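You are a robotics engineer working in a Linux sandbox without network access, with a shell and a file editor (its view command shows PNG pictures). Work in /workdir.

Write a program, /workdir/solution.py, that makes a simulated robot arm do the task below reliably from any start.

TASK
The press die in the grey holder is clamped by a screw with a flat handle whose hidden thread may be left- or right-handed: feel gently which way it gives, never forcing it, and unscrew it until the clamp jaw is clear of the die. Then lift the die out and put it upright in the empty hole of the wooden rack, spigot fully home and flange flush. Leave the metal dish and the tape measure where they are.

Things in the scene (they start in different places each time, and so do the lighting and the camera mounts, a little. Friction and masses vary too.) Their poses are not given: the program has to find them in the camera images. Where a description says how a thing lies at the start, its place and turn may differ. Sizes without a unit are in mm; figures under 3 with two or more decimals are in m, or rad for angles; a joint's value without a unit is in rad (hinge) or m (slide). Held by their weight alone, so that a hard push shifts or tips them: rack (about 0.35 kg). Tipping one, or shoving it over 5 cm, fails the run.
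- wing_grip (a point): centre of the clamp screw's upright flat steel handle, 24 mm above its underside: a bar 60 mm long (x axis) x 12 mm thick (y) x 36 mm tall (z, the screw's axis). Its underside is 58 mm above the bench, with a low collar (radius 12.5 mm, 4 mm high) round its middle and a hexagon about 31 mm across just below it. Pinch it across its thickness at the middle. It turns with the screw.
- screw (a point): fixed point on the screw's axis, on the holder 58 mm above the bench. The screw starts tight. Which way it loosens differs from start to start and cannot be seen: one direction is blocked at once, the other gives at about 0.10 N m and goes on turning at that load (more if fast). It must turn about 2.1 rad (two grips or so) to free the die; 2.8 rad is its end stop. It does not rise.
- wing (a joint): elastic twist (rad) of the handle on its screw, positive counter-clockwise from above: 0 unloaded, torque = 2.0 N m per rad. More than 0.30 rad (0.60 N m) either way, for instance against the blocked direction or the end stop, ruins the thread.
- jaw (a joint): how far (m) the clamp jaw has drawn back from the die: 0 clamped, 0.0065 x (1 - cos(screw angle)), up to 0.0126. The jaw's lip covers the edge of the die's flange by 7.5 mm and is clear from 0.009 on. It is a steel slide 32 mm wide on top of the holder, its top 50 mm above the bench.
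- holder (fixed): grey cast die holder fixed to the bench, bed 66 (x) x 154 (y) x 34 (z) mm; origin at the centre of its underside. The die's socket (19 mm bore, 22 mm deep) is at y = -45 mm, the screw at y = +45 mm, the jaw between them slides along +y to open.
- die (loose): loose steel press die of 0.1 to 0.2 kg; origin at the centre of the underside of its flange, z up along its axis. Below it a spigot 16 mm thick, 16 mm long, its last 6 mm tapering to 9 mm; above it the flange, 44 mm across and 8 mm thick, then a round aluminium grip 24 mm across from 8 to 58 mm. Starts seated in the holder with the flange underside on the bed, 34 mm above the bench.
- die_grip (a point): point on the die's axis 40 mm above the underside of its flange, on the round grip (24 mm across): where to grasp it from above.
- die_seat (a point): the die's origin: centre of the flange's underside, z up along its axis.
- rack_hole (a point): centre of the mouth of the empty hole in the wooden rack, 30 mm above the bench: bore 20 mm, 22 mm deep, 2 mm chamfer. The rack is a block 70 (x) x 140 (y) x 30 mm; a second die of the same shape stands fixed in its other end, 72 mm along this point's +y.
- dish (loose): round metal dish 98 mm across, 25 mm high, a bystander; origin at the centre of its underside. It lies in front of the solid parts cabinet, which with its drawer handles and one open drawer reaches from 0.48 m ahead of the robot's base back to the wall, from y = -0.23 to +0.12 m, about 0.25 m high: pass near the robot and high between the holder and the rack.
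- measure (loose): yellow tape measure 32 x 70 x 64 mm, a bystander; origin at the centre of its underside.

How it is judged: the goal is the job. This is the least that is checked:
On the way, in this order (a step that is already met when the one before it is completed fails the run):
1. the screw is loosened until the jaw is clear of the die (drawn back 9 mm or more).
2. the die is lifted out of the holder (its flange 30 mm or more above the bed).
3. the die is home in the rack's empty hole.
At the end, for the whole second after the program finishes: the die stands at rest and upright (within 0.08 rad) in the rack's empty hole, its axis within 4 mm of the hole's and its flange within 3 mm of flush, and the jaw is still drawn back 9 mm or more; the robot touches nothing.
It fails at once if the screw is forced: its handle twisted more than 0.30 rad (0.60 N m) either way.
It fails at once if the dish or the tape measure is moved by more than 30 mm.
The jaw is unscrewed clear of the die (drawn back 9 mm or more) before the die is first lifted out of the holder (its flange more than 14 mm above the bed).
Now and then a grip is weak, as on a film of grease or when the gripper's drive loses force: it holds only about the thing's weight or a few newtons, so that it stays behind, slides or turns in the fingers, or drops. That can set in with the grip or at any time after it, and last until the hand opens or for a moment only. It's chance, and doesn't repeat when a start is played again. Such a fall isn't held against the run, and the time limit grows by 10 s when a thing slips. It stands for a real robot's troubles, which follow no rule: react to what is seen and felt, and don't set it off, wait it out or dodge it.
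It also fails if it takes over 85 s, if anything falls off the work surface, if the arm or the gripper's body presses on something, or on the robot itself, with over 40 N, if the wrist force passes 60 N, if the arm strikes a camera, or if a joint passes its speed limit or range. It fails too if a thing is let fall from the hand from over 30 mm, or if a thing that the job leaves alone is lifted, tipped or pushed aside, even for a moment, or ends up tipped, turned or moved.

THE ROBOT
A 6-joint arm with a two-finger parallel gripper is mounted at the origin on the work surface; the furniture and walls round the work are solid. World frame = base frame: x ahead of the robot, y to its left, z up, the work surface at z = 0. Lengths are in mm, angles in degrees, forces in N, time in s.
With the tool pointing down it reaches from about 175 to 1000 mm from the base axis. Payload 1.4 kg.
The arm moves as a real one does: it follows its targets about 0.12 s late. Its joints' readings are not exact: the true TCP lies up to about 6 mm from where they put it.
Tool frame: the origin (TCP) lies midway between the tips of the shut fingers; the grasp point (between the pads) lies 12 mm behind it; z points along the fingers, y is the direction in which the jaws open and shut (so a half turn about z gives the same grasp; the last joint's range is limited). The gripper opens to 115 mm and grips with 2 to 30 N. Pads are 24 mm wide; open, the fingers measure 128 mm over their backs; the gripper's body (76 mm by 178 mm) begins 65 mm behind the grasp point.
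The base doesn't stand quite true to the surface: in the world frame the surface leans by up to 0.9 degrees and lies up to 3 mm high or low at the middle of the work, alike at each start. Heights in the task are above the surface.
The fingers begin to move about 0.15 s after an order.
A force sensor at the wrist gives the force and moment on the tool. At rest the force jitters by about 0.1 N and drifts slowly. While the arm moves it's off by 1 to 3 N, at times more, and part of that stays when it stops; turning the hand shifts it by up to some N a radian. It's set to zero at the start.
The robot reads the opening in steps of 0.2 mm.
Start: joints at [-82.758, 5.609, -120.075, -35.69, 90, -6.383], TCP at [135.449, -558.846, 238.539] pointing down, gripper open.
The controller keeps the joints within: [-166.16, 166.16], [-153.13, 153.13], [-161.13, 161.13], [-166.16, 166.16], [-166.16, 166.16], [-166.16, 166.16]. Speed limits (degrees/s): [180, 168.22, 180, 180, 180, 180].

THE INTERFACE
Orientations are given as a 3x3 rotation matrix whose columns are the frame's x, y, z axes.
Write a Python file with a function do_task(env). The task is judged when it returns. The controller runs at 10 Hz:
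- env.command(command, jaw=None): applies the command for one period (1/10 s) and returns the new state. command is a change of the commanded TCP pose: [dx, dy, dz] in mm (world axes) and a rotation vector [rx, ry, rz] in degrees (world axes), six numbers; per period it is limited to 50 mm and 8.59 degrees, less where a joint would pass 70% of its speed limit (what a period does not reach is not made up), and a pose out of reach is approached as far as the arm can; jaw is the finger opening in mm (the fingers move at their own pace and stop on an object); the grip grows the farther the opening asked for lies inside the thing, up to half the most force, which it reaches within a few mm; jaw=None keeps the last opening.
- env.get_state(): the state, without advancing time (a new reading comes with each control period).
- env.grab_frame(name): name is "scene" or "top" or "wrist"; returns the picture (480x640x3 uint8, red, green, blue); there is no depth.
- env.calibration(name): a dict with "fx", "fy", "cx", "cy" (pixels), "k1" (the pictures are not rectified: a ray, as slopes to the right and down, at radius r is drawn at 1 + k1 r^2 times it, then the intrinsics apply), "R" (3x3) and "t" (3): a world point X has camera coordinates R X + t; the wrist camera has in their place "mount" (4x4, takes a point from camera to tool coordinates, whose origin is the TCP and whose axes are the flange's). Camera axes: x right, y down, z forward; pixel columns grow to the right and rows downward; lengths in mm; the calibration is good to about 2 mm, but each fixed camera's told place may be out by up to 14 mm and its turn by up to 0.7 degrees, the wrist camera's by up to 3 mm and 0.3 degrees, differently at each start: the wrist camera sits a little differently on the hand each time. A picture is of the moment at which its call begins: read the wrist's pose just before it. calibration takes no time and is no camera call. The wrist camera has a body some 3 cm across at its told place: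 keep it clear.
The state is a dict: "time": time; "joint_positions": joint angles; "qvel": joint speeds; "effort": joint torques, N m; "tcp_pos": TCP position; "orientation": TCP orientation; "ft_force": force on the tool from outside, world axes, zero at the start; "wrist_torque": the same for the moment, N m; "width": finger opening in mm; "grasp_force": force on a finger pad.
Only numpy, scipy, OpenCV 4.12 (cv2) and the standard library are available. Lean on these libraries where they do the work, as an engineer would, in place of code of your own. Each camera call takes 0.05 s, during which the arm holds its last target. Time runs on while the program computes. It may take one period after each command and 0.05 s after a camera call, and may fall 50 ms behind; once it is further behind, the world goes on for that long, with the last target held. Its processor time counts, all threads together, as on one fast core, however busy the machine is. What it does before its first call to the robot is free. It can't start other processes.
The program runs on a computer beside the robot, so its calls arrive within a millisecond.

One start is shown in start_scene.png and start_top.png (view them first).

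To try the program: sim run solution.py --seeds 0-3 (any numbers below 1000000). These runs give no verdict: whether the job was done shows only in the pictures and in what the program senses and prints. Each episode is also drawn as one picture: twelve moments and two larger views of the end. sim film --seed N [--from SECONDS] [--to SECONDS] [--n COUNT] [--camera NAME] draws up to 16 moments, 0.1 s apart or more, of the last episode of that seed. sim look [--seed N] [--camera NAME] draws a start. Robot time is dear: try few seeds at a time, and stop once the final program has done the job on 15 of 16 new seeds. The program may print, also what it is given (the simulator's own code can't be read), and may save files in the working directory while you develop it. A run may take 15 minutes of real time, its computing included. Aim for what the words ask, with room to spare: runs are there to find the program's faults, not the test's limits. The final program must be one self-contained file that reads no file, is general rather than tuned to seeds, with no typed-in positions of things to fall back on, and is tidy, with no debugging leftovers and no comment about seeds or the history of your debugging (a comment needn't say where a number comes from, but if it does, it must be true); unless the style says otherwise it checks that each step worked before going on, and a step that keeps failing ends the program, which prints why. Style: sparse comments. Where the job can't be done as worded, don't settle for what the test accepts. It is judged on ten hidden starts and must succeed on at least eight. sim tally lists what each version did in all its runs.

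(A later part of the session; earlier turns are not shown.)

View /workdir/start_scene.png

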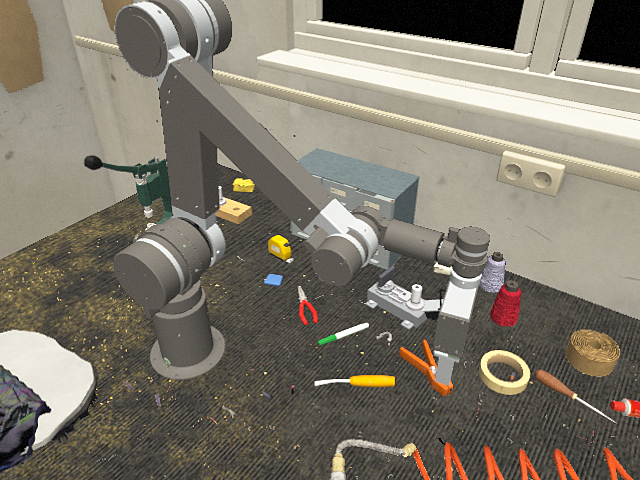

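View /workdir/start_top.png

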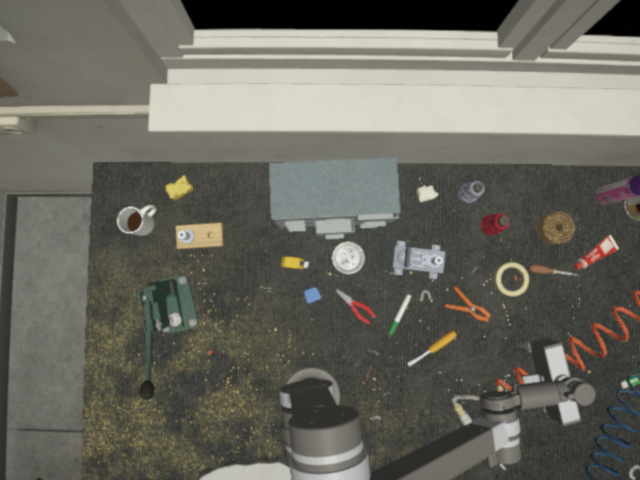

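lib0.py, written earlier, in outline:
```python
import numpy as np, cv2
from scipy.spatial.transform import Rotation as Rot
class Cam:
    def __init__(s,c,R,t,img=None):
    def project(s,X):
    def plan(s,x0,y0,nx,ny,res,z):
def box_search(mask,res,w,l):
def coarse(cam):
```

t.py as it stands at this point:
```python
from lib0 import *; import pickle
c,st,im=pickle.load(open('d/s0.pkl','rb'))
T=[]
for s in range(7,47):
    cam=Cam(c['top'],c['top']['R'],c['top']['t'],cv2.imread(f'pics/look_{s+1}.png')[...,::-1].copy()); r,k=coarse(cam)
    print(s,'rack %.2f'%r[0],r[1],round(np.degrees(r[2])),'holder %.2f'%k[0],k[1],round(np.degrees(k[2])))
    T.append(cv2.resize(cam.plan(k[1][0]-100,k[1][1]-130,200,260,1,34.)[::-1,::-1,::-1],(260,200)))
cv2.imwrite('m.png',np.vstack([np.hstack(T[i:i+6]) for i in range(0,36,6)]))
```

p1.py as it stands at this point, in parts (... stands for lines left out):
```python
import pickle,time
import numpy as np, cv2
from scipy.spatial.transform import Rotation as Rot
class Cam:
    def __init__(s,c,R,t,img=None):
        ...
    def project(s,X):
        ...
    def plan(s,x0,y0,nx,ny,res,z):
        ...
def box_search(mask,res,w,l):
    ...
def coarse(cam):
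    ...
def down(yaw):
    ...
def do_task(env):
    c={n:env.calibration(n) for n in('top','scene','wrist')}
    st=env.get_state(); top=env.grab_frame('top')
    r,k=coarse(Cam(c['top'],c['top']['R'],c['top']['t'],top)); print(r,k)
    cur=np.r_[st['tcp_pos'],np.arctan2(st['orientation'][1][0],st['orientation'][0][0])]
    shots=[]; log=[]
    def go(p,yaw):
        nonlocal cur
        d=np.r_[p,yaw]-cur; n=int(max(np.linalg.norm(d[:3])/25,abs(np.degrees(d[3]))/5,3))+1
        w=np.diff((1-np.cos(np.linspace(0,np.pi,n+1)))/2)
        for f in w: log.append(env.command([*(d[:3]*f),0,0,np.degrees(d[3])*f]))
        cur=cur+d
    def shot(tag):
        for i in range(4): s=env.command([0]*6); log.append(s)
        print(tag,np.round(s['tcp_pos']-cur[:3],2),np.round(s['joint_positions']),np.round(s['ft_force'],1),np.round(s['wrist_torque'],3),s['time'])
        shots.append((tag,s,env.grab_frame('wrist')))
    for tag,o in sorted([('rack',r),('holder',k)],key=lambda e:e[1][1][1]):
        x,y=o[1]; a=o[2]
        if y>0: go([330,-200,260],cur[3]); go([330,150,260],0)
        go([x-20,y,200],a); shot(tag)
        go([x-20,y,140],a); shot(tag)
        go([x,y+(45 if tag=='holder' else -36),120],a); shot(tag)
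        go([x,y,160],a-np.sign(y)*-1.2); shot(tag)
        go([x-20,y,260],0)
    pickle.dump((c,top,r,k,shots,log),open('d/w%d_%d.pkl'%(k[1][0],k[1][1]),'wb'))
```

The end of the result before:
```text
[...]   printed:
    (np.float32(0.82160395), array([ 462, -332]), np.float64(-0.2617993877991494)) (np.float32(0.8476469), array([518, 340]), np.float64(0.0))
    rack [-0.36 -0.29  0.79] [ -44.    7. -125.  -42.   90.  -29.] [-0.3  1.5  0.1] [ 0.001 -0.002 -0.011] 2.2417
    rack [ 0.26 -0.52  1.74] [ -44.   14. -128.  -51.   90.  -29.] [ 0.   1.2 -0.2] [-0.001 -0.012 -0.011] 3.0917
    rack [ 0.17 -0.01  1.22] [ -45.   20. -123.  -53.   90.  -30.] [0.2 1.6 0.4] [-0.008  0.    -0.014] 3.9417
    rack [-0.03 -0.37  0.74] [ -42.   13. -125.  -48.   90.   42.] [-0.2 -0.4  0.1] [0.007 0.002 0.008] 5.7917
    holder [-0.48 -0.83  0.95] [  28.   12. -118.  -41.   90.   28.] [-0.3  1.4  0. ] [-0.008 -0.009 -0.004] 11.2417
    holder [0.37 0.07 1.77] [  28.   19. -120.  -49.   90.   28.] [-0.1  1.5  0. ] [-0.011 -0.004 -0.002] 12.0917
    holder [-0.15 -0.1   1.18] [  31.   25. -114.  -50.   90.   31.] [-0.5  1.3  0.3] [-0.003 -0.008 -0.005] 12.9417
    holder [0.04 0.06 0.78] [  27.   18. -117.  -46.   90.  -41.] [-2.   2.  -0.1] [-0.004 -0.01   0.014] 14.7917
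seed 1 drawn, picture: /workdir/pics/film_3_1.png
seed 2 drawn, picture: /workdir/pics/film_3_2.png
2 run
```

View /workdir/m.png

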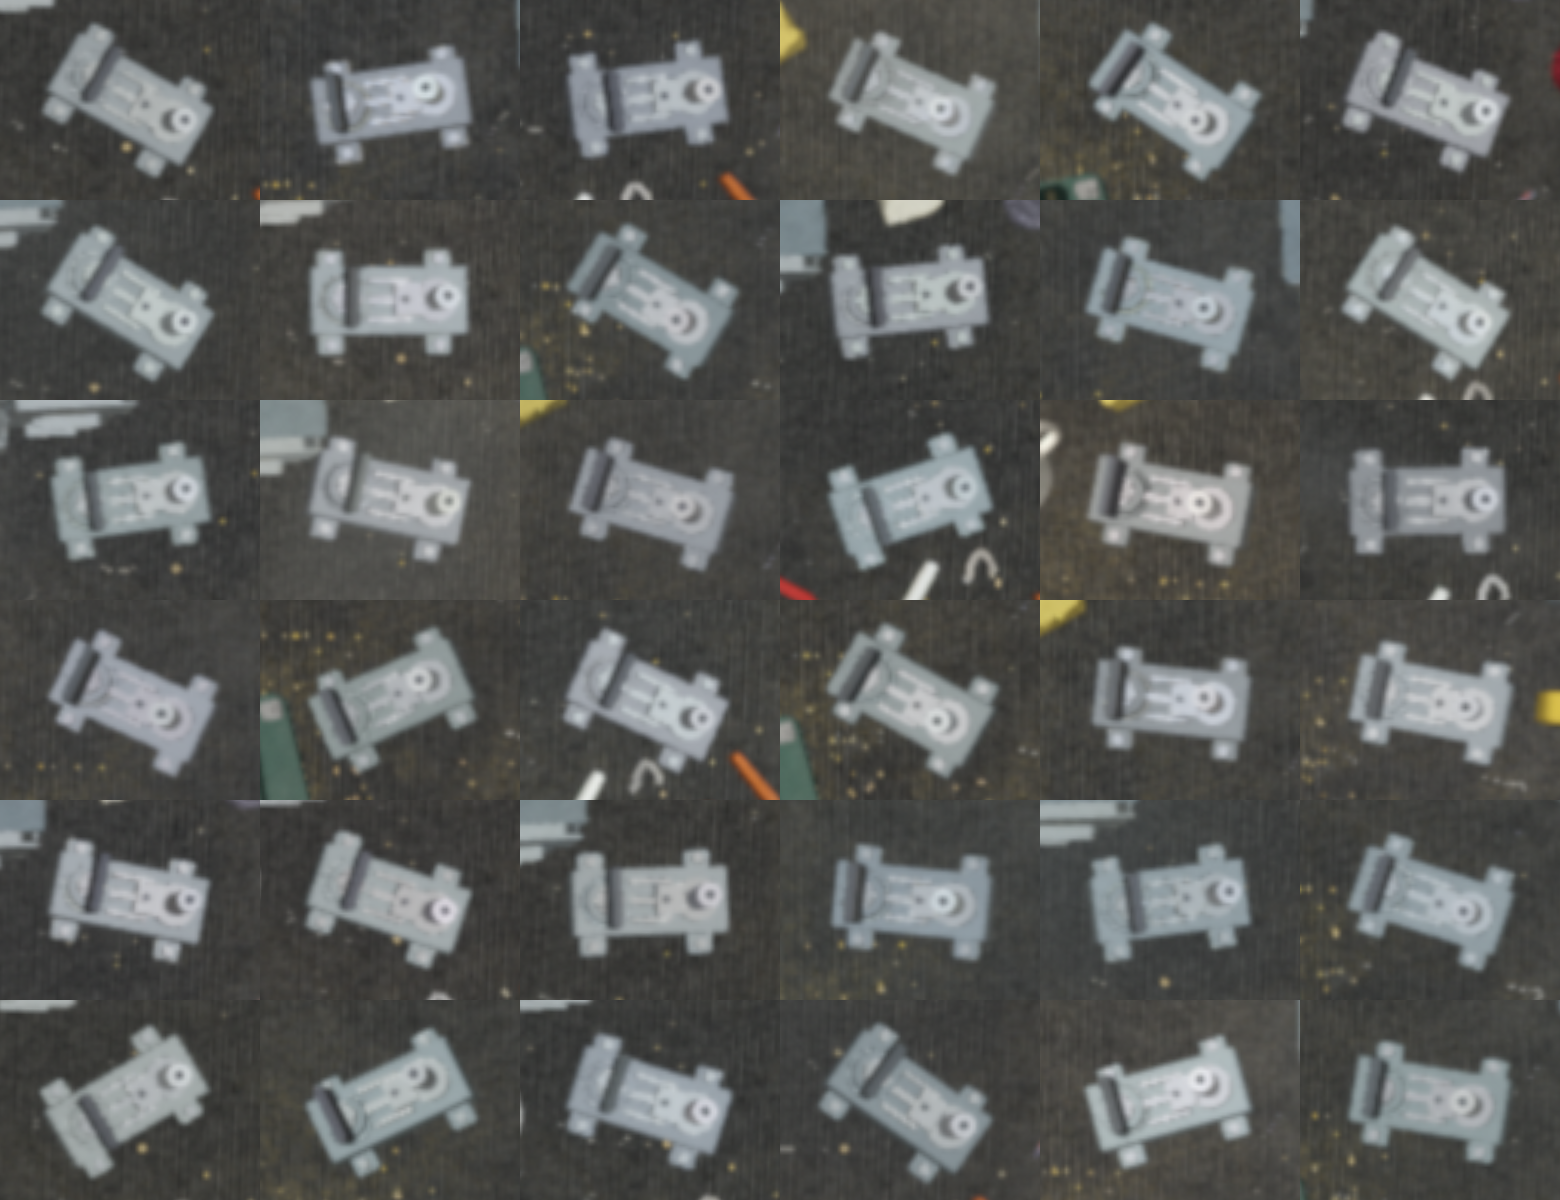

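```bash
cd /workdir; ls d; cat > t.py <<'E'
from lib0 import *; import pickle,glob
for n,f in enumerate(sorted(glob.glob('d/w*.pkl'))):
    c,top,r,k,shots,log=pickle.load(open(f,'rb'))
    I=[s[2][...,::-1] for s in sorted(shots,key=lambda s:s[0])]
    cv2.imwrite(f'm{n}.png',np.vstack([np.hstack(I[i:i+3]) for i in (0,4)]+[np.hstack([I[3],I[7],top[...,::-1]])]))
    print(c['wrist'])
E
python3 t.py
```

View /workdir/m0.png

View /workdir/m1.png

View /workdir/pics/film_3_1.png

```text
s0.pkl
w446_-396.pkl
w518_340.pkl
{'fx': 513.788983011756, 'fy': 513.788983011756, 'cx': 312.4949531911708, 'cy': 237.17648718205805, 'k1': -0.134852733000156, 'mount': array([[ 4.81604222e-06, -9.67012885e-01, -2.54727461e-01,
         6.71930999e+01],
       [ 9.99999897e-01, -1.10921343e-04,  4.39993429e-04,
        -2.05799643e+01],
       [-4.53734027e-04, -2.54727437e-01,  9.67012785e-01,
        -1.50338559e+02],
       [ 0.00000000e+00,  0.00000000e+00,  0.00000000e+00,
         1.00000000e+00]])}
{'fx': 513.788983011756, 'fy': 513.788983011756, 'cx': 312.4949531911708, 'cy': 237.17648718205805, 'k1': -0.134852733000156, 'mount': array([[ 4.81604222e-06, -9.67012885e-01, -2.54727461e-01,
         6.71910687e+01],
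       [ 9.99999897e-01, -1.10921343e-04,  4.39993429e-04,
        -2.05744125e+01],
       [-4.53734027e-04, -2.54727437e-01,  9.67012785e-01,
        -1.50342643e+02],
       [ 0.00000000e+00,  0.00000000e+00,  0.00000000e+00,
         1.00000000e+00]])}
```

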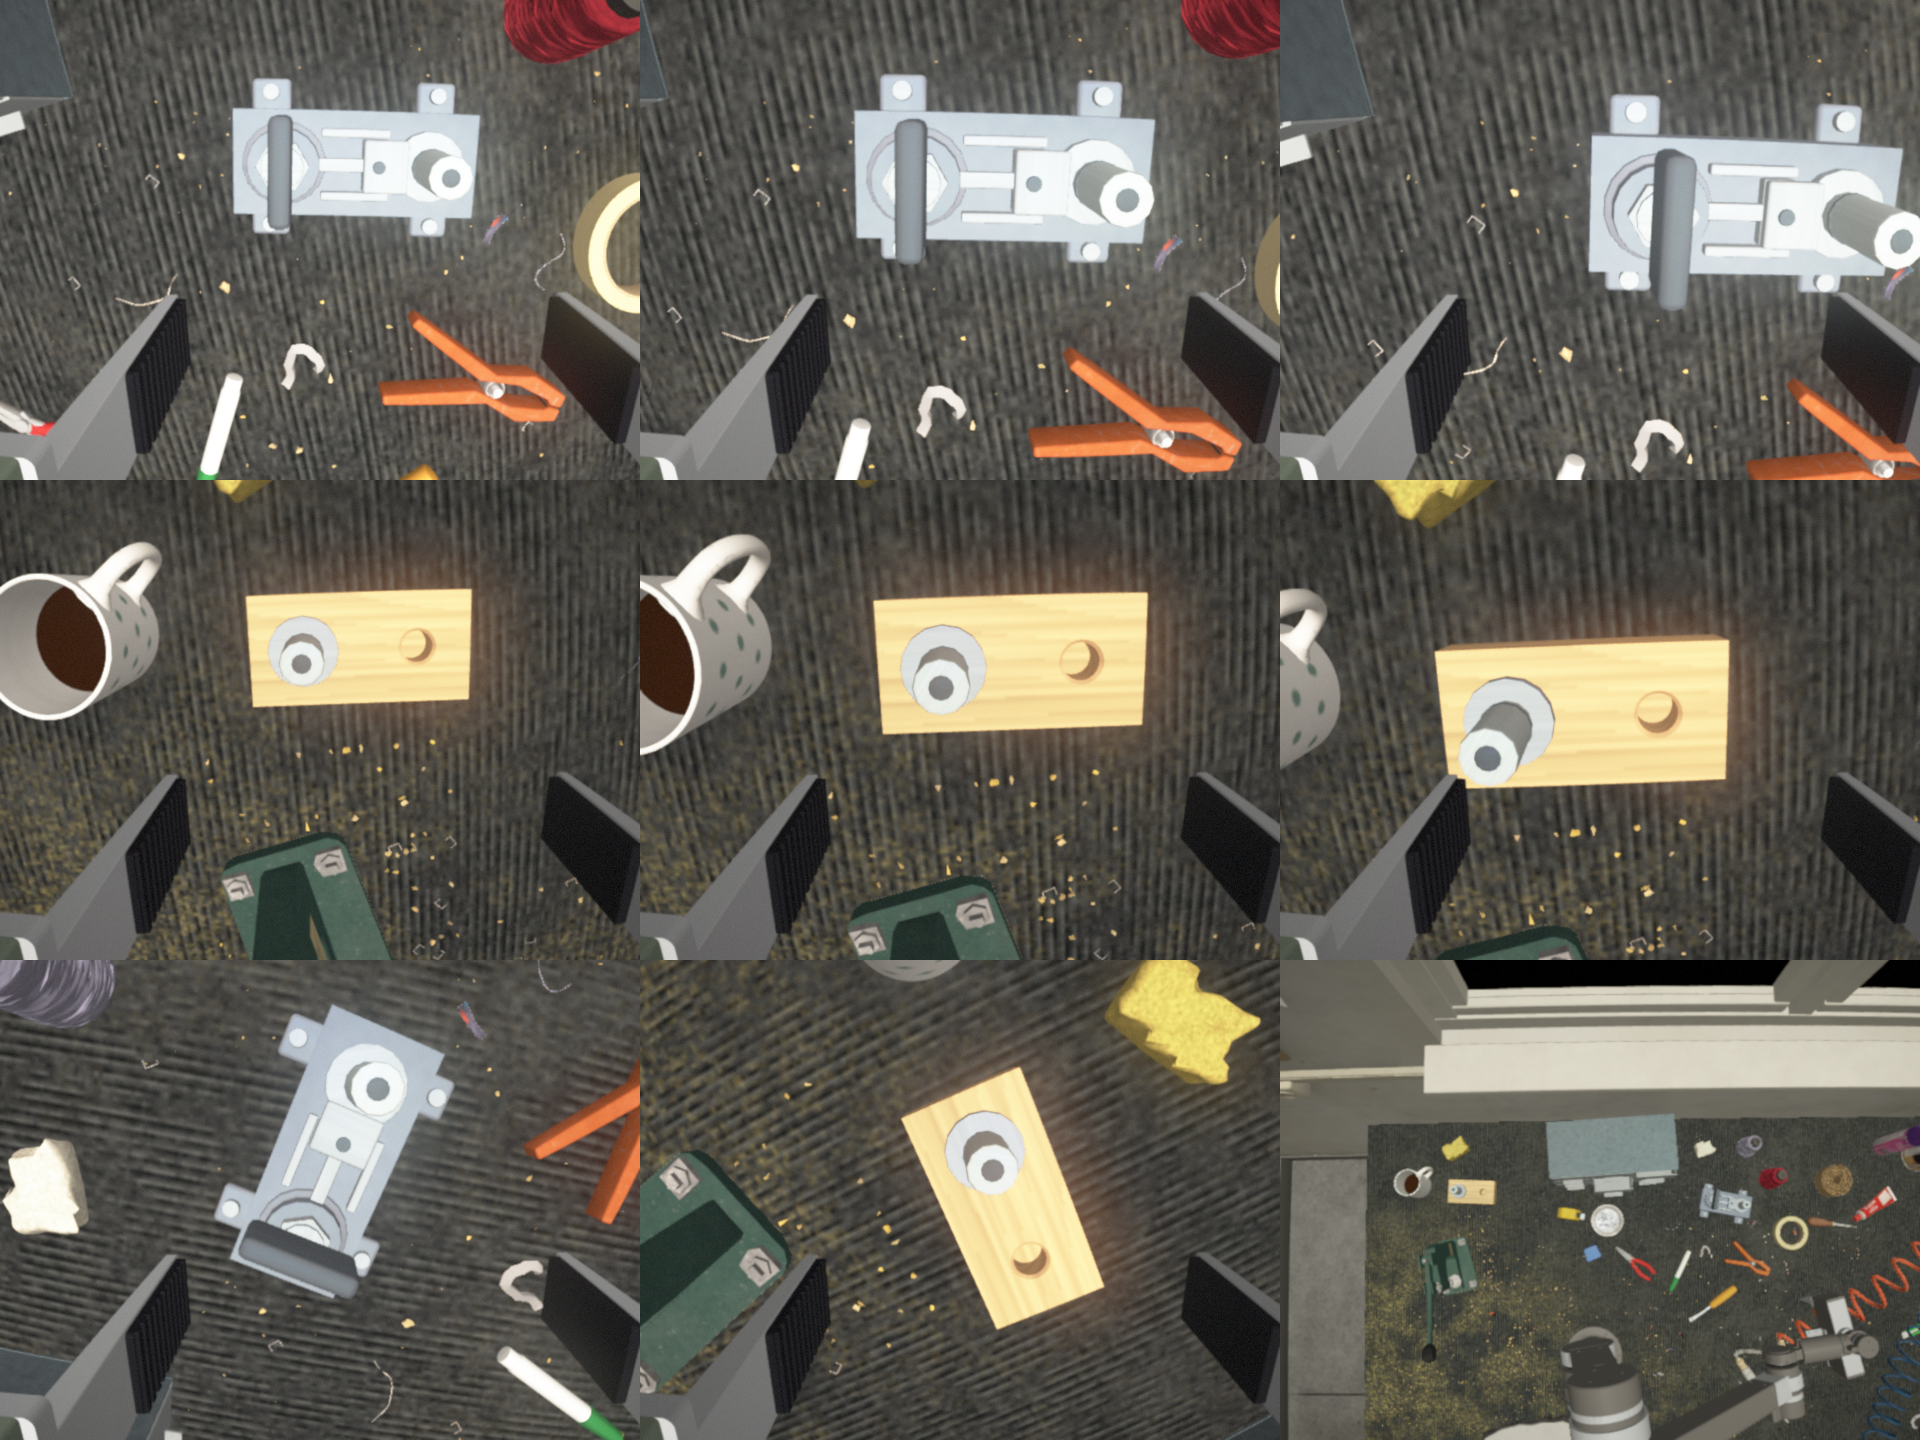

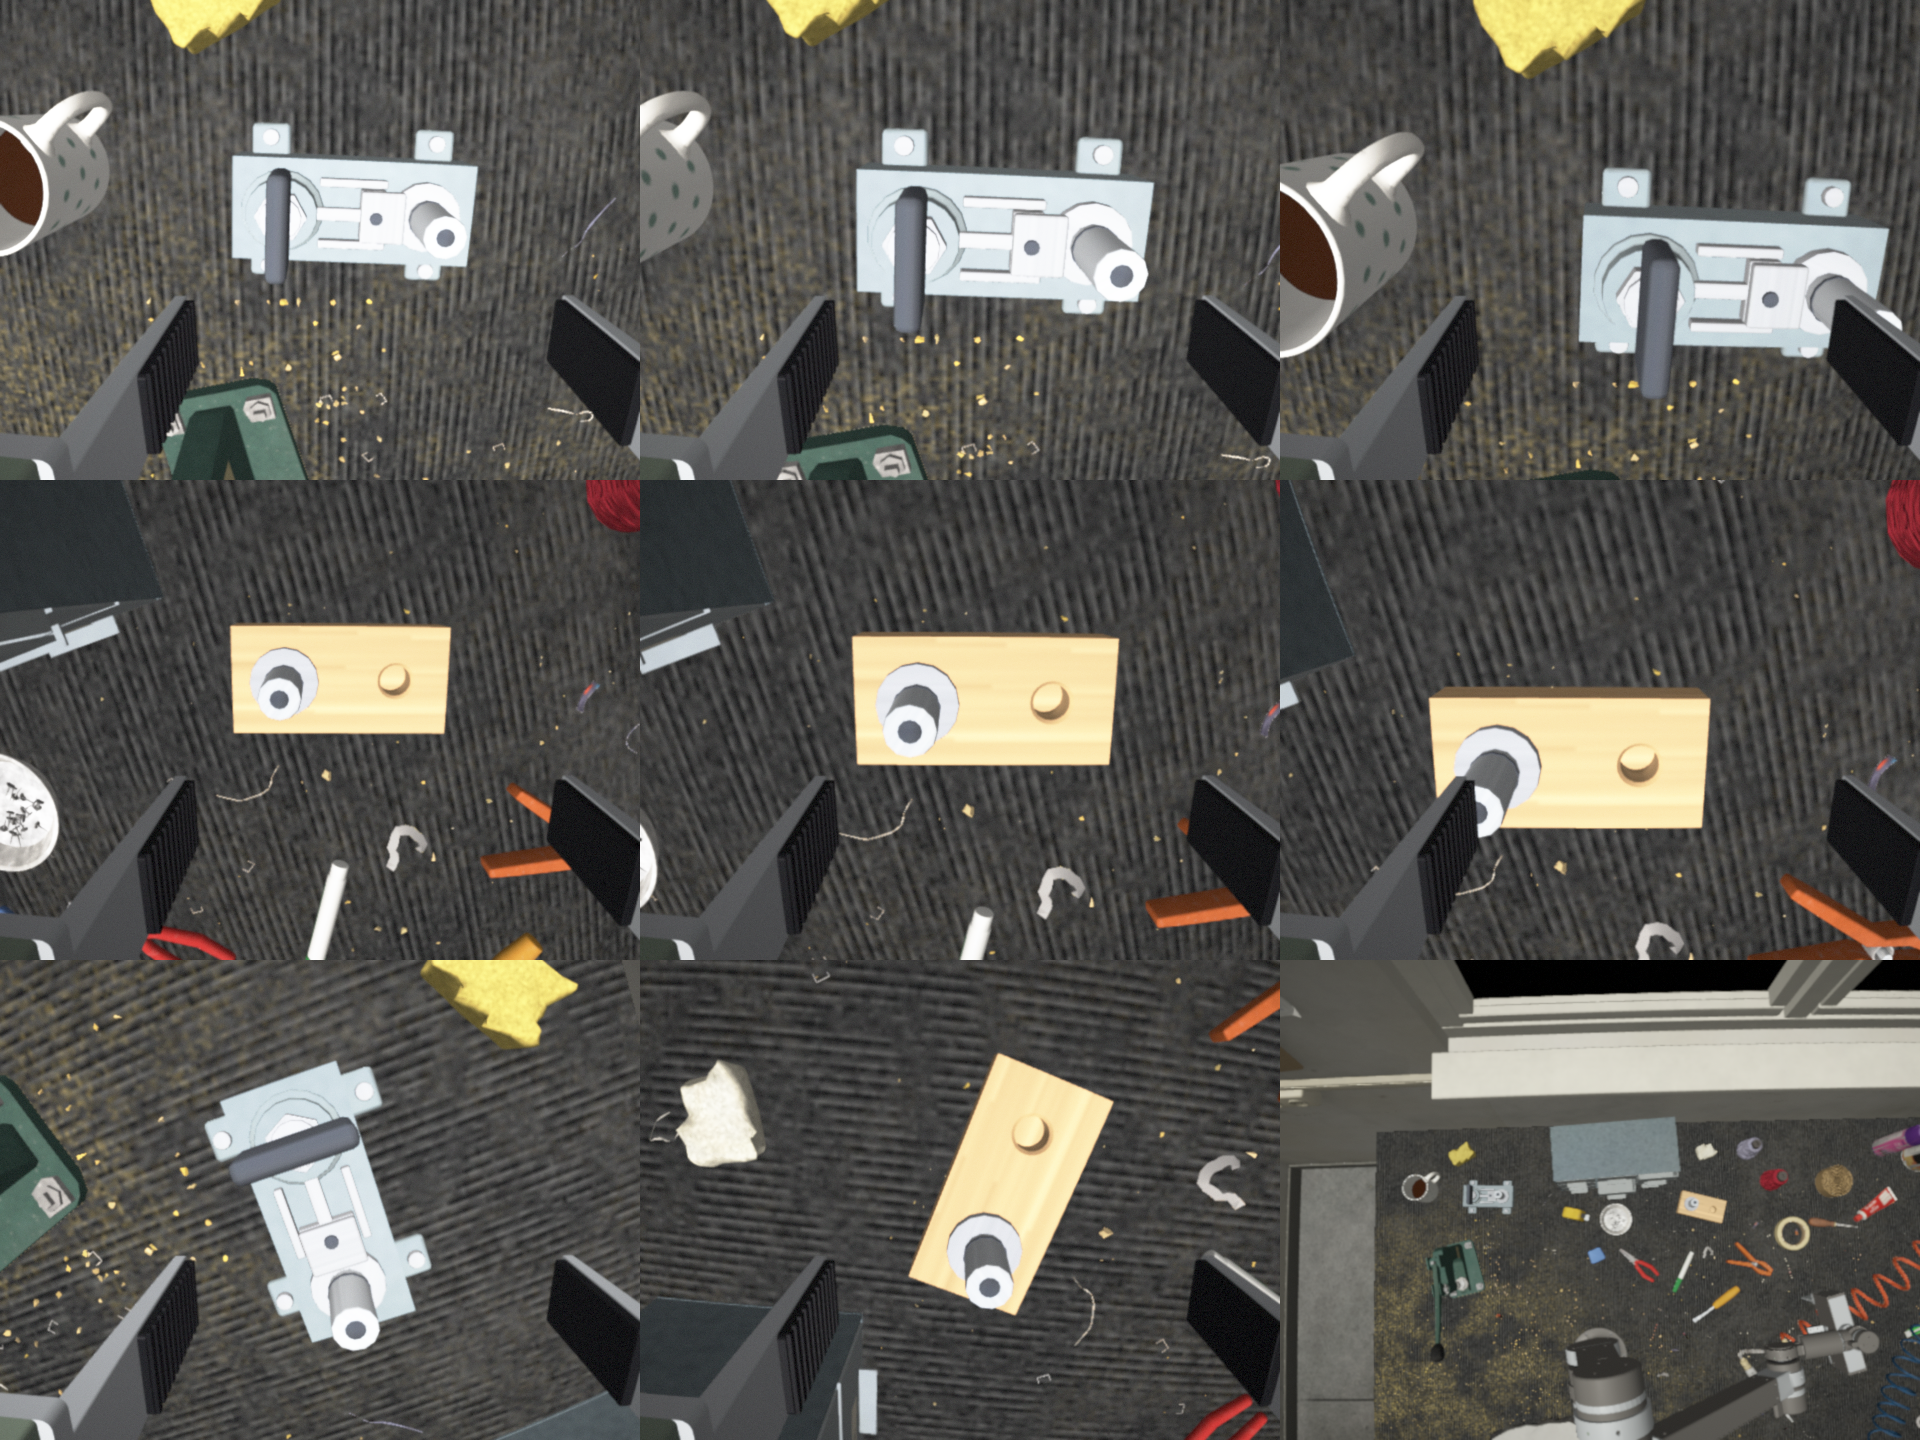

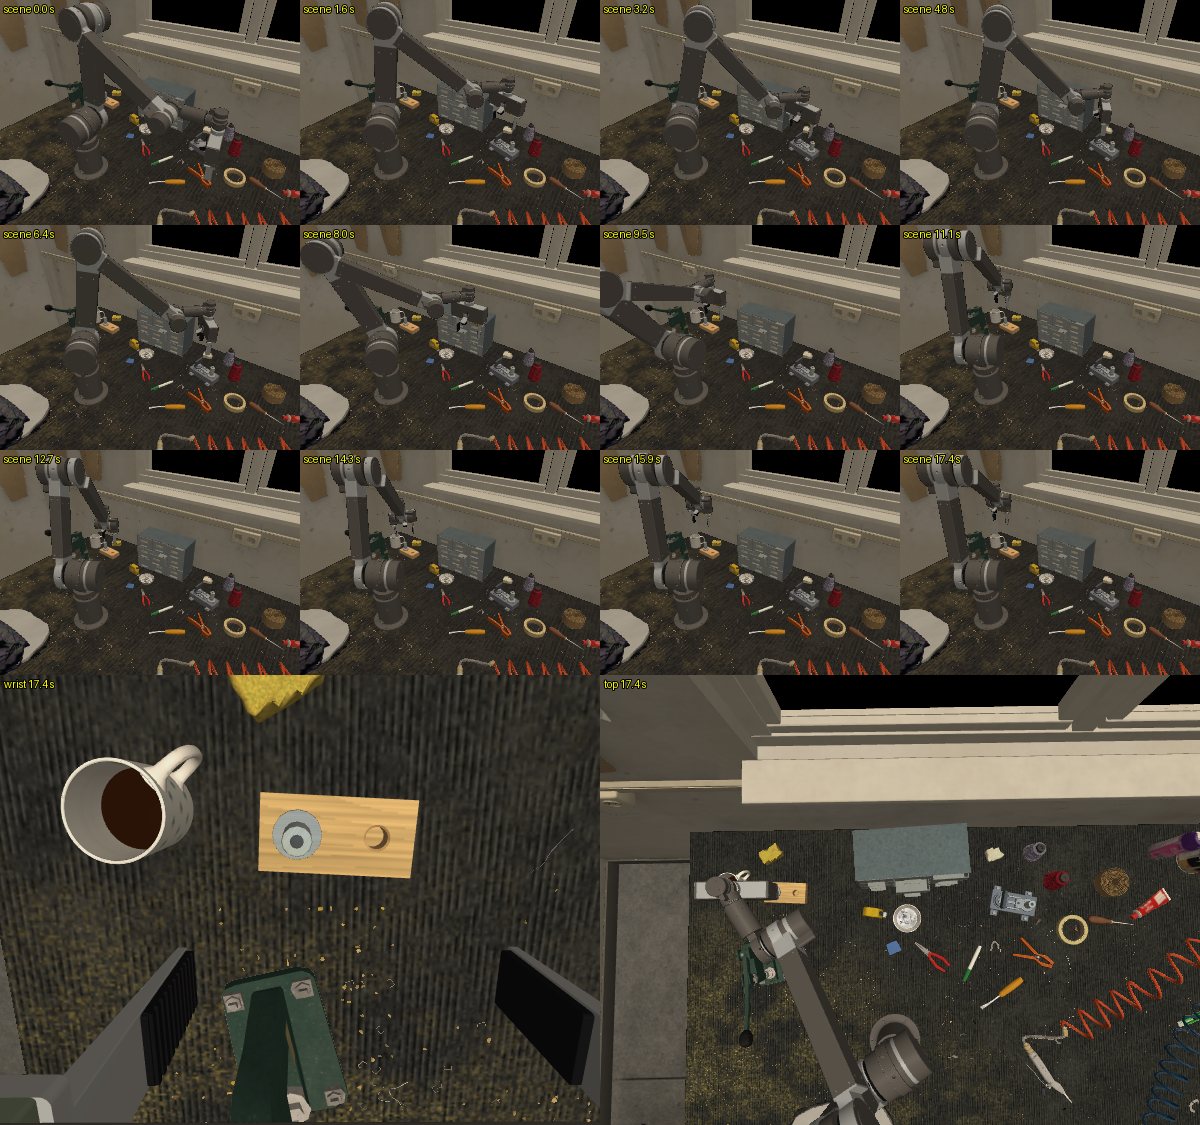

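```bash
cd /workdir; for s in $(seq 47 110); do sim look --seed $s --camera top; done >/dev/null; cat > t.py <<'E'
from lib0 import *; import pickle
c,st,im=pickle.load(open('d/s0.pkl','rb'))
sift=cv2.SIFT_create(contrastThreshold=.02); k0,d0=sift.detectAndCompute(im['top'],None)
out=[];T=[]
for s in range(7,111):
    I=cv2.imread(f'pics/look_{s+1}.png')[...,::-1].copy()
    k1,d1=sift.detectAndCompute(I,None)
    m=[a for a,b in cv2.BFMatcher().knnMatch(d1,d0,k=2) if a.distance<.7*b.distance and 150<k0[a.trainIdx].pt[1]<380]
    H,_=cv2.findHomography(np.float32([k1[a.queryIdx].pt for a in m]),np.float32([k0[a.trainIdx].pt for a in m]),cv2.RANSAC,1.5)
    cam=Cam(c['top'],c['top']['R'],c['top']['t'],cv2.warpPerspective(I,H,(640,480))); r,k=coarse(cam)
    e=lambda a:np.array([-np.sin(a),np.cos(a)])
    out.append(np.r_[s,k[1]+45*e(k[2]),k[1]-45*e(k[2]),r[1]-36*e(r[2]),np.degrees(k[2])])
o=np.array(out); np.save('d/dist.npy',o)
p=Cam(c['top'],c['top']['R'],c['top']['t'],im['top']).plan(200,-600,500,1200,1,250.)[::-1,::-1,::-1].copy()
for x in range(200,700,100): cv2.line(p,(0,699-x),(1600,699-x),(0,255,0),1); cv2.putText(p,str(x),(0,699-x),0,.5,(0,255,0))
for y in range(-500,600,100): cv2.line(p,(599-y,0),(599-y,800),(0,255,0),1); cv2.putText(p,str(y),(599-y,490),0,.5,(0,255,0))
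cv2.rectangle(p,(599-120,0),(599+230,699-480),(255,255,255))
for r in o:
    for j,col in((1,(0,0,255)),(3,(255,0,0)),(5,(0,255,255))):
        q=(int(599-r[j+1]),int(699-r[j])); cv2.circle(p,q,3,col,-1)
        if j==1: cv2.putText(p,str(int(r[0])),q,0,.35,(255,255,255))
cv2.imwrite('m.png',cv2.resize(p,None,fx=1.5,fy=1.5))
E
python3 t.py
```

View /workdir/m.png

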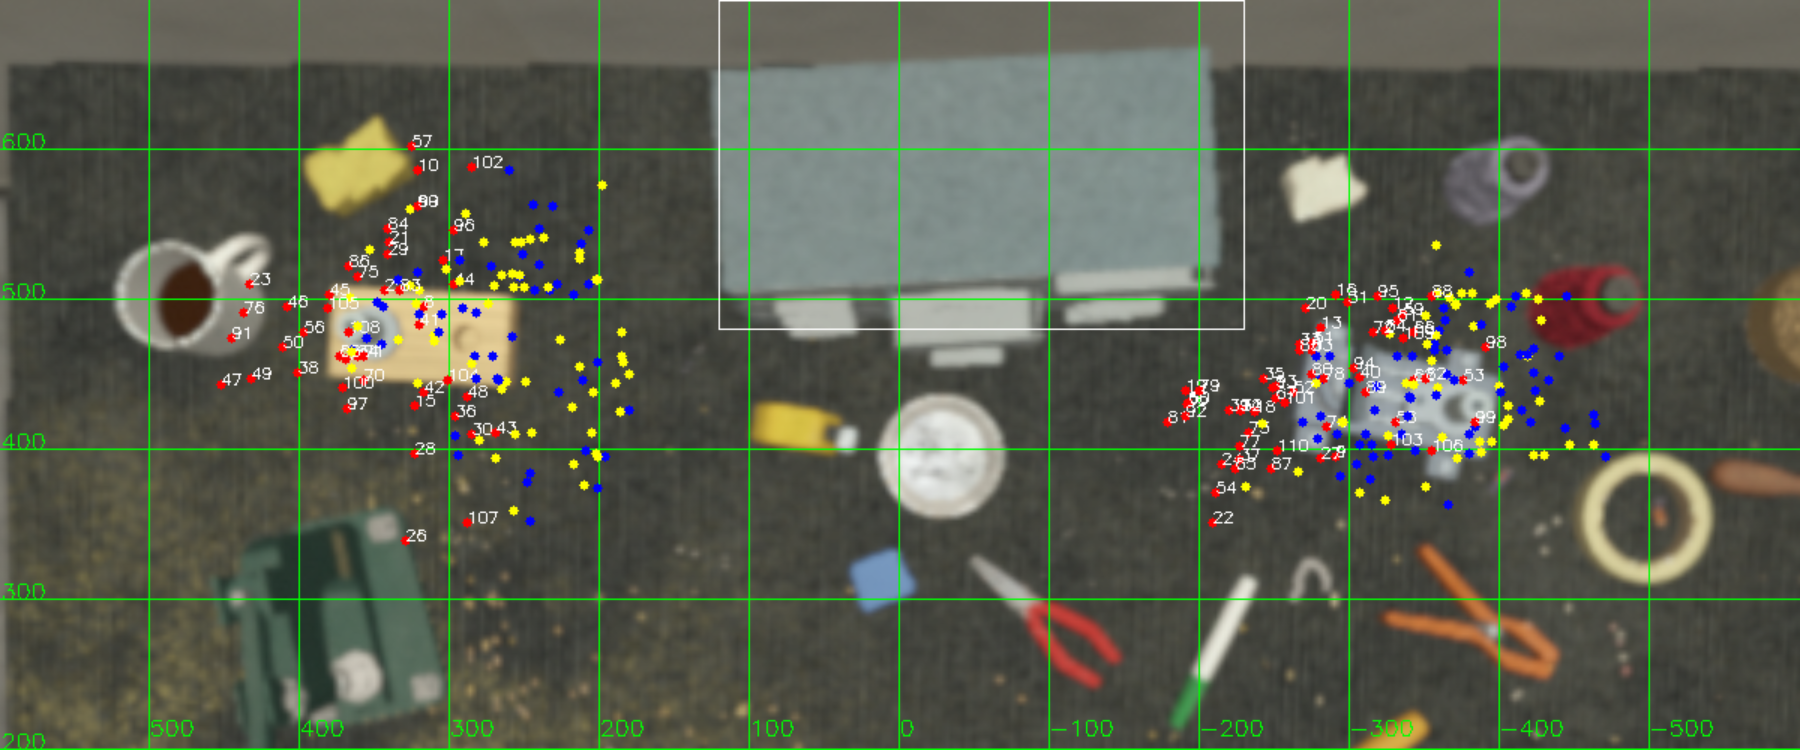

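```bash
cd /workdir; python3 - <<'E'
s=open('p1.py').read()
i=s.index("    for tag,o in sorted"); 
s=s[:i]+'''    x,y=k[1]; a=k[2]
    go([x-60,y-20,260],a); go([x-50,y,180],a); shot('holder')
    go([x-30,y,150],a-1.3); shot('holder')
    go([380,-260,310],-0.6); shot('cab')
    go([430,-200,310],0); shot('cab')
    go([400,-150,310],0); shot('cab')
    go([430,-60,310],0); shot('cab')
    go([430,100,310],0); shot('cab')
    go([440,170,310],0); shot('cab')
    shots.append(('scene',env.get_state(),env.grab_frame('scene')))
    pickle.dump((c,top,r,k,shots,log),open('d/c.pkl','wb'))
'''
open('p2.py','w').write(s)
E
sim run p2.py --seeds 19; cat > t.py <<'E'
from lib0 import *; import pickle
c,top,r,k,shots,log=pickle.load(open('d/c.pkl','rb'))
I=[s[2][...,::-1] for s in shots]
cv2.imwrite('m.png',np.vstack([np.hstack(I[i:i+3]) for i in (0,3,6)]))
E
python3 t.py
```

View /workdir/m.png

```text
seed 19: ran (12.18 s, 0.18 s of it while the program computed)
  peaks (forces smoothed over 0.04 s; joint_speed as a share of its limit): {'wrist_N': 1.42, 'joint_speed': 0.43}
  printed:
    (np.float32(0.8201681), array([458, 236]), np.float64(0.0)) (np.float32(0.85634136), array([ 462, -240]), np.float64(0.17453292519943295))
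    holder [ 0.48 -0.95  2.3 ] [ -38.   -1. -136.  -46.   90.  -48.] [-1.  -0.6 -0.4] [ 0.019 -0.01   0.017] 2.8333
    holder [ 0.04 -0.14  0.71] [ -36.    6. -135.  -51.   90.   28.] [-0.1  0.5 -0.3] [-0.012 -0.001  0.003] 4.7833
    cab [ 0.18  0.26 -0.81] [ -42.  -16. -129.  -23.   90.   -8.] [-1.  -0.  -0.3] [-0.008 -0.017  0.008] 5.9333
    cab [-0.37 -0.43  0.11] [ -33.  -14. -127.  -23.   90.  -33.] [-1.1  0.1 -0.4] [ 0.007 -0.012  0.002] 7.0833
    cab [ 0.33 -0.29 -0.05] [ -29.  -22. -133.  -21.   90.  -29.] [-1.1 -0.4 -0.5] [ 0.003 -0.014  0.016] 7.9333
    cab [-0.16 -0.39  0.07] [ -16.  -21. -132.  -21.   90.  -16.] [-0.8  0.1 -0.4] [ 0.006 -0.023  0.008] 8.7833
    cab [-0.09 -0.72  0.55] [   5.  -19. -131.  -22.   90.    5.] [-0.8  0.1 -0.3] [ 0.004 -0.016  0.001] 9.9333
    cab [ 0.1  -0.43  0.74] [  13.  -15. -128.  -23.   90.   13.] [-1.1  0.4 -0.6] [-0.004 -0.019  0.002] 10.7833
seed 19 drawn, picture: /workdir/pics/film_4_19.png
1 run
```

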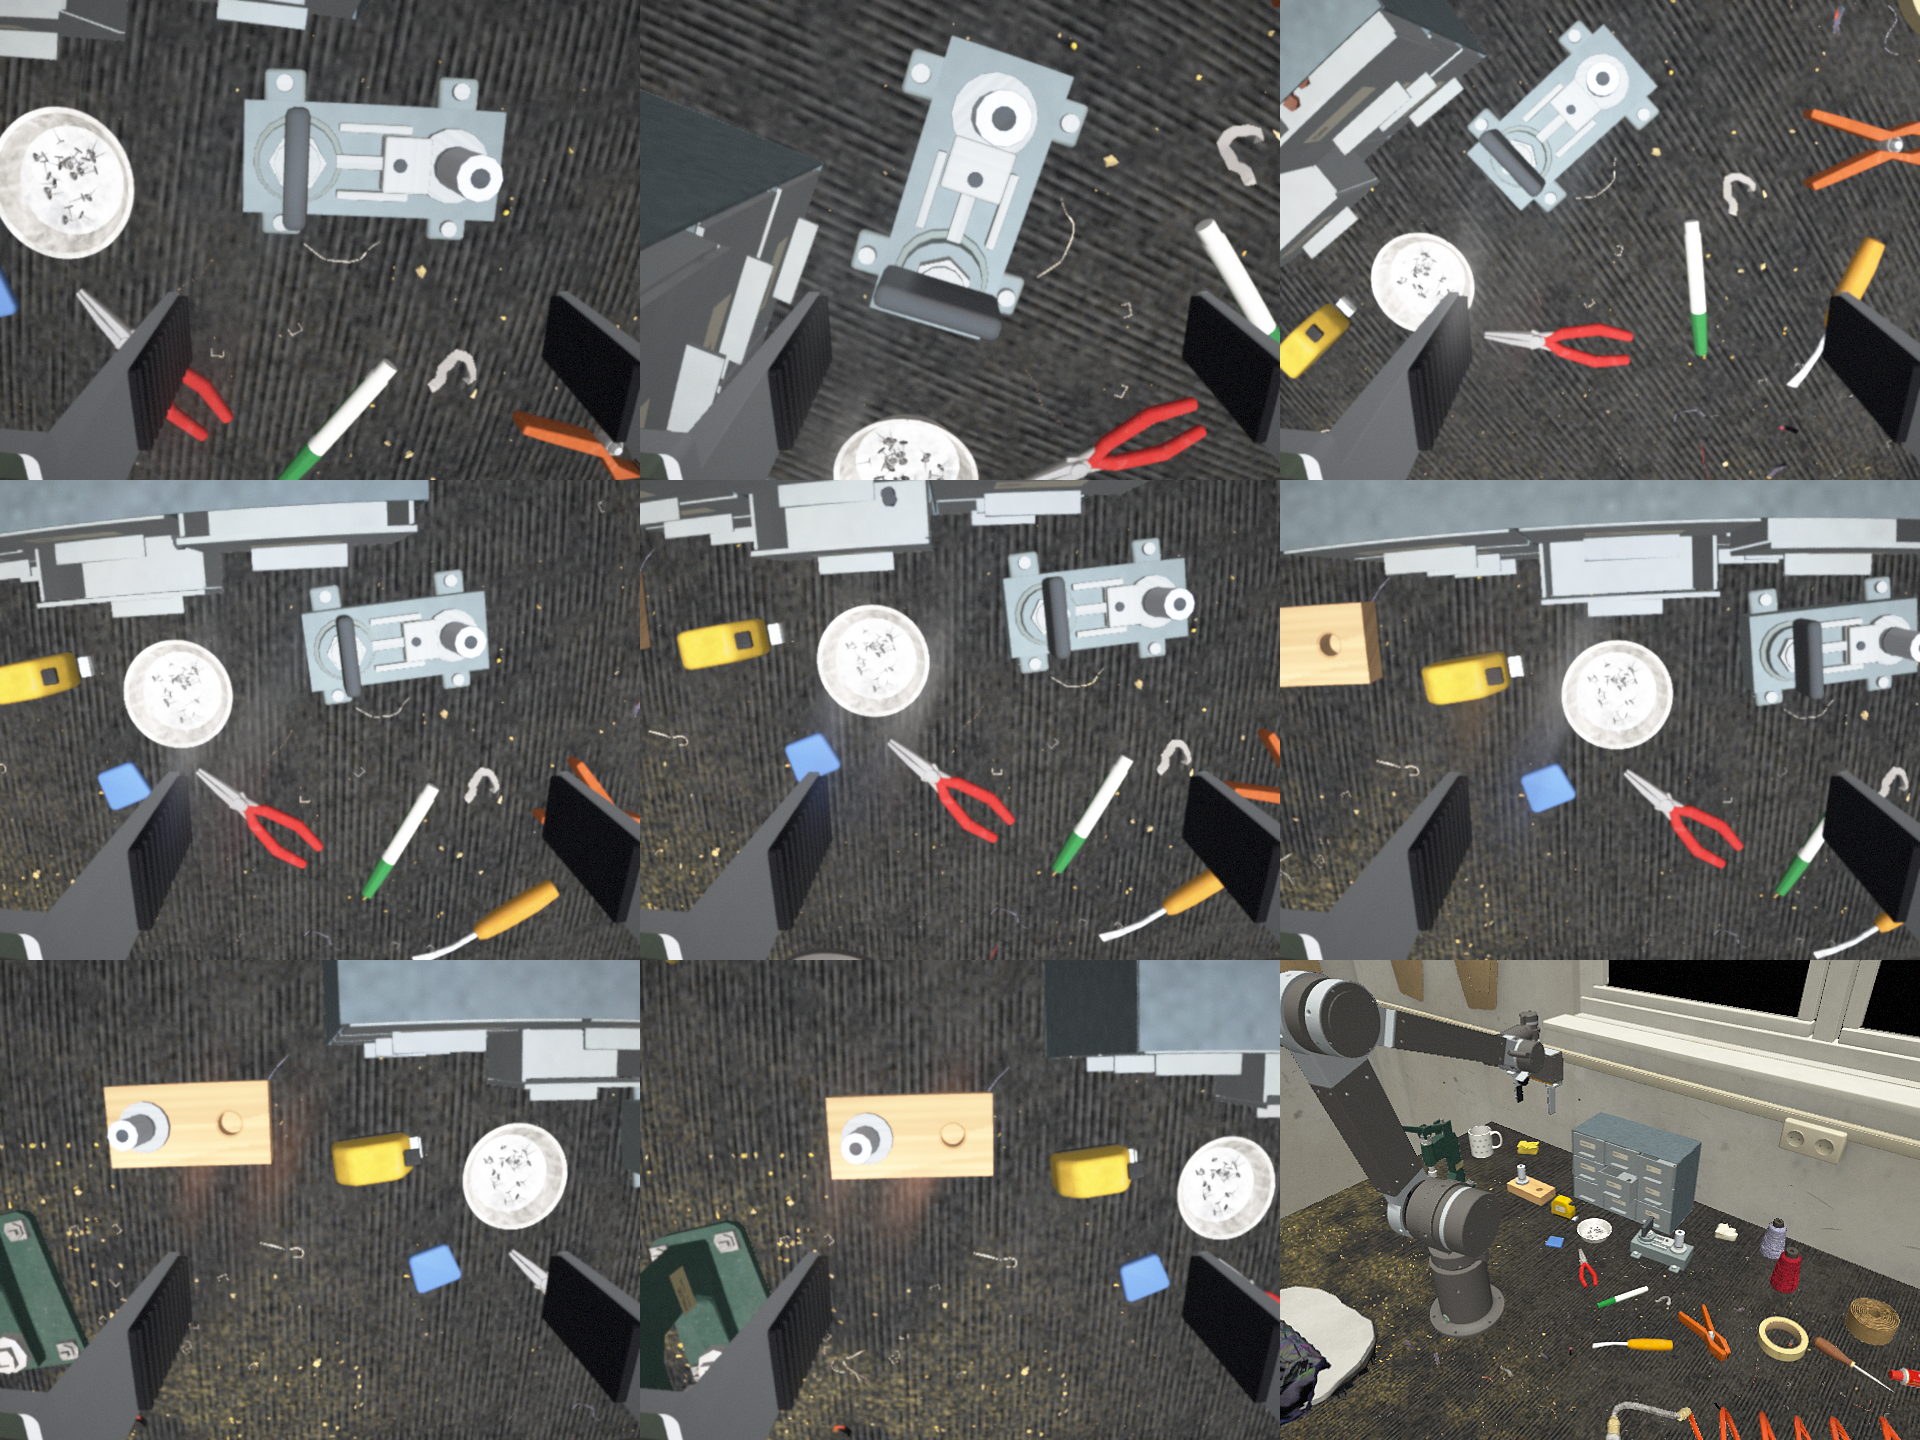

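```bash
cd /workdir; cat >> lib0.py <<'E'
def wcam(c,s,img):
    T=np.eye(4); T[:3,:3]=s['orientation']; T[:3,3]=s['tcp_pos']; W=np.linalg.inv(T@c['mount']); return Cam(c,W[:3,:3],W[:3,3],img)
def ray(cam,uv):
    c=cam.c; K=np.array([[c['fx'],0,c['cx']],[0,c['fy'],c['cy']],[0,0,1]])
    u=cv2.undistortPoints(np.float64([[uv]]),K,np.array([c['k1'],0,0,0]))[0,0]; d=cam.R.T@np.r_[u,1]; return d/np.linalg.norm(d)
def tri(L):
    A=0;b=0
    for cam,uv in L:
        d=ray(cam,uv); M=np.eye(3)-np.outer(d,d); A=A+M; b=b+M@cam.pos
    X=np.linalg.solve(A,b); return X.round(1),[np.round(cam.project(X)-uv,1) for cam,uv in L]
def atz(cam,uv,z):
    d=ray(cam,uv); return (cam.pos+d*(z-cam.pos[2])/d[2]).round(1)
E
cat > t.py <<'E'
from lib0 import *; import pickle
c,top,r,k,shots,log=pickle.load(open('d/c.pkl','rb'))
C=[wcam(c['wrist'],s[1],s[2]) for s in shots[:8]]
print('bottom right',tri([(C[1],(182,167)),(C[2],(207,55))]))
print('top left',tri([(C[6],(339,64)),(C[7],(498,64))]))
for z in(230,250): print('top right',atz(C[3],(429,19),z),'drawer',atz(C[3],(415,50),z))
print('open drawer handle',tri([(C[3],(184,132)),(C[5],(383,134)),(C[6],(598-640+640,138))]))
print('open drawer corner',tri([(C[3],(205,112)),(C[5],(438,116))]))
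print('handle TR',tri([(C[3],(347,86)),(C[5],(591,94))]))
print('die',tri([(C[0],(480,178)),(C[1],(363,118)),(C[2],(323,78))]))
print('handle top',atz(C[0],(296,171),94))
I=[C[3].img[:200],C[5].img[:200],C[2].img[:200]]
cv2.imwrite('m.png',cv2.resize(np.vstack(I+[shots[8][2][130:330]])[...,::-1],None,fx=2,fy=2,interpolation=cv2.INTER_CUBIC))
o=np.load('d/dist.npy'); print(o[o[:,0]==19],o[o[:,0]==20])
E
python3 t.py
```

View /workdir/m.png

```text
bottom right (array([ 528.4, -231.5,   25.3]), [array([0.9, 0.3]), array([-0.4, -0.5])])
top left (array([519.7, 108.3, 230.5]), [array([ -0.1, -13.7]), array([-0.8, 13.3])])
top right [ 533.1 -230.1  230. ] drawer [ 519.8 -224.4  230. ]
top right [ 529.9 -225.8  250. ] drawer [ 517.8 -220.5  250. ]
open drawer handle (array([476.6, -89.5,  97.3]), [array([-0.1,  1.5]), array([ 0.4, -1.1]), array([-0.2, -0.4])])
open drawer corner (array([ 490.9, -115.5,  147.5]), [array([0. , 1.8]), array([ 0.1, -1.8])])
handle TR (array([ 505.7, -198.8,  172.1]), [array([-0. ,  0.6]), array([ 0.1, -0.6])])
die (array([ 456.8, -296. ,   86.9]), [array([ 0.7, -3.3]), array([3.6, 0.6]), array([-0.3,  0.6])])
handle top [ 443.5 -207.2   94. ]
[[  19.          438.07799158 -191.17123859  445.92200842 -280.82876141
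   438.          204.            5.        ]] [[  20.          493.814168   -271.68365111  478.185832   -360.31634889
   575.31748562  197.22667025  -10.        ]]
```

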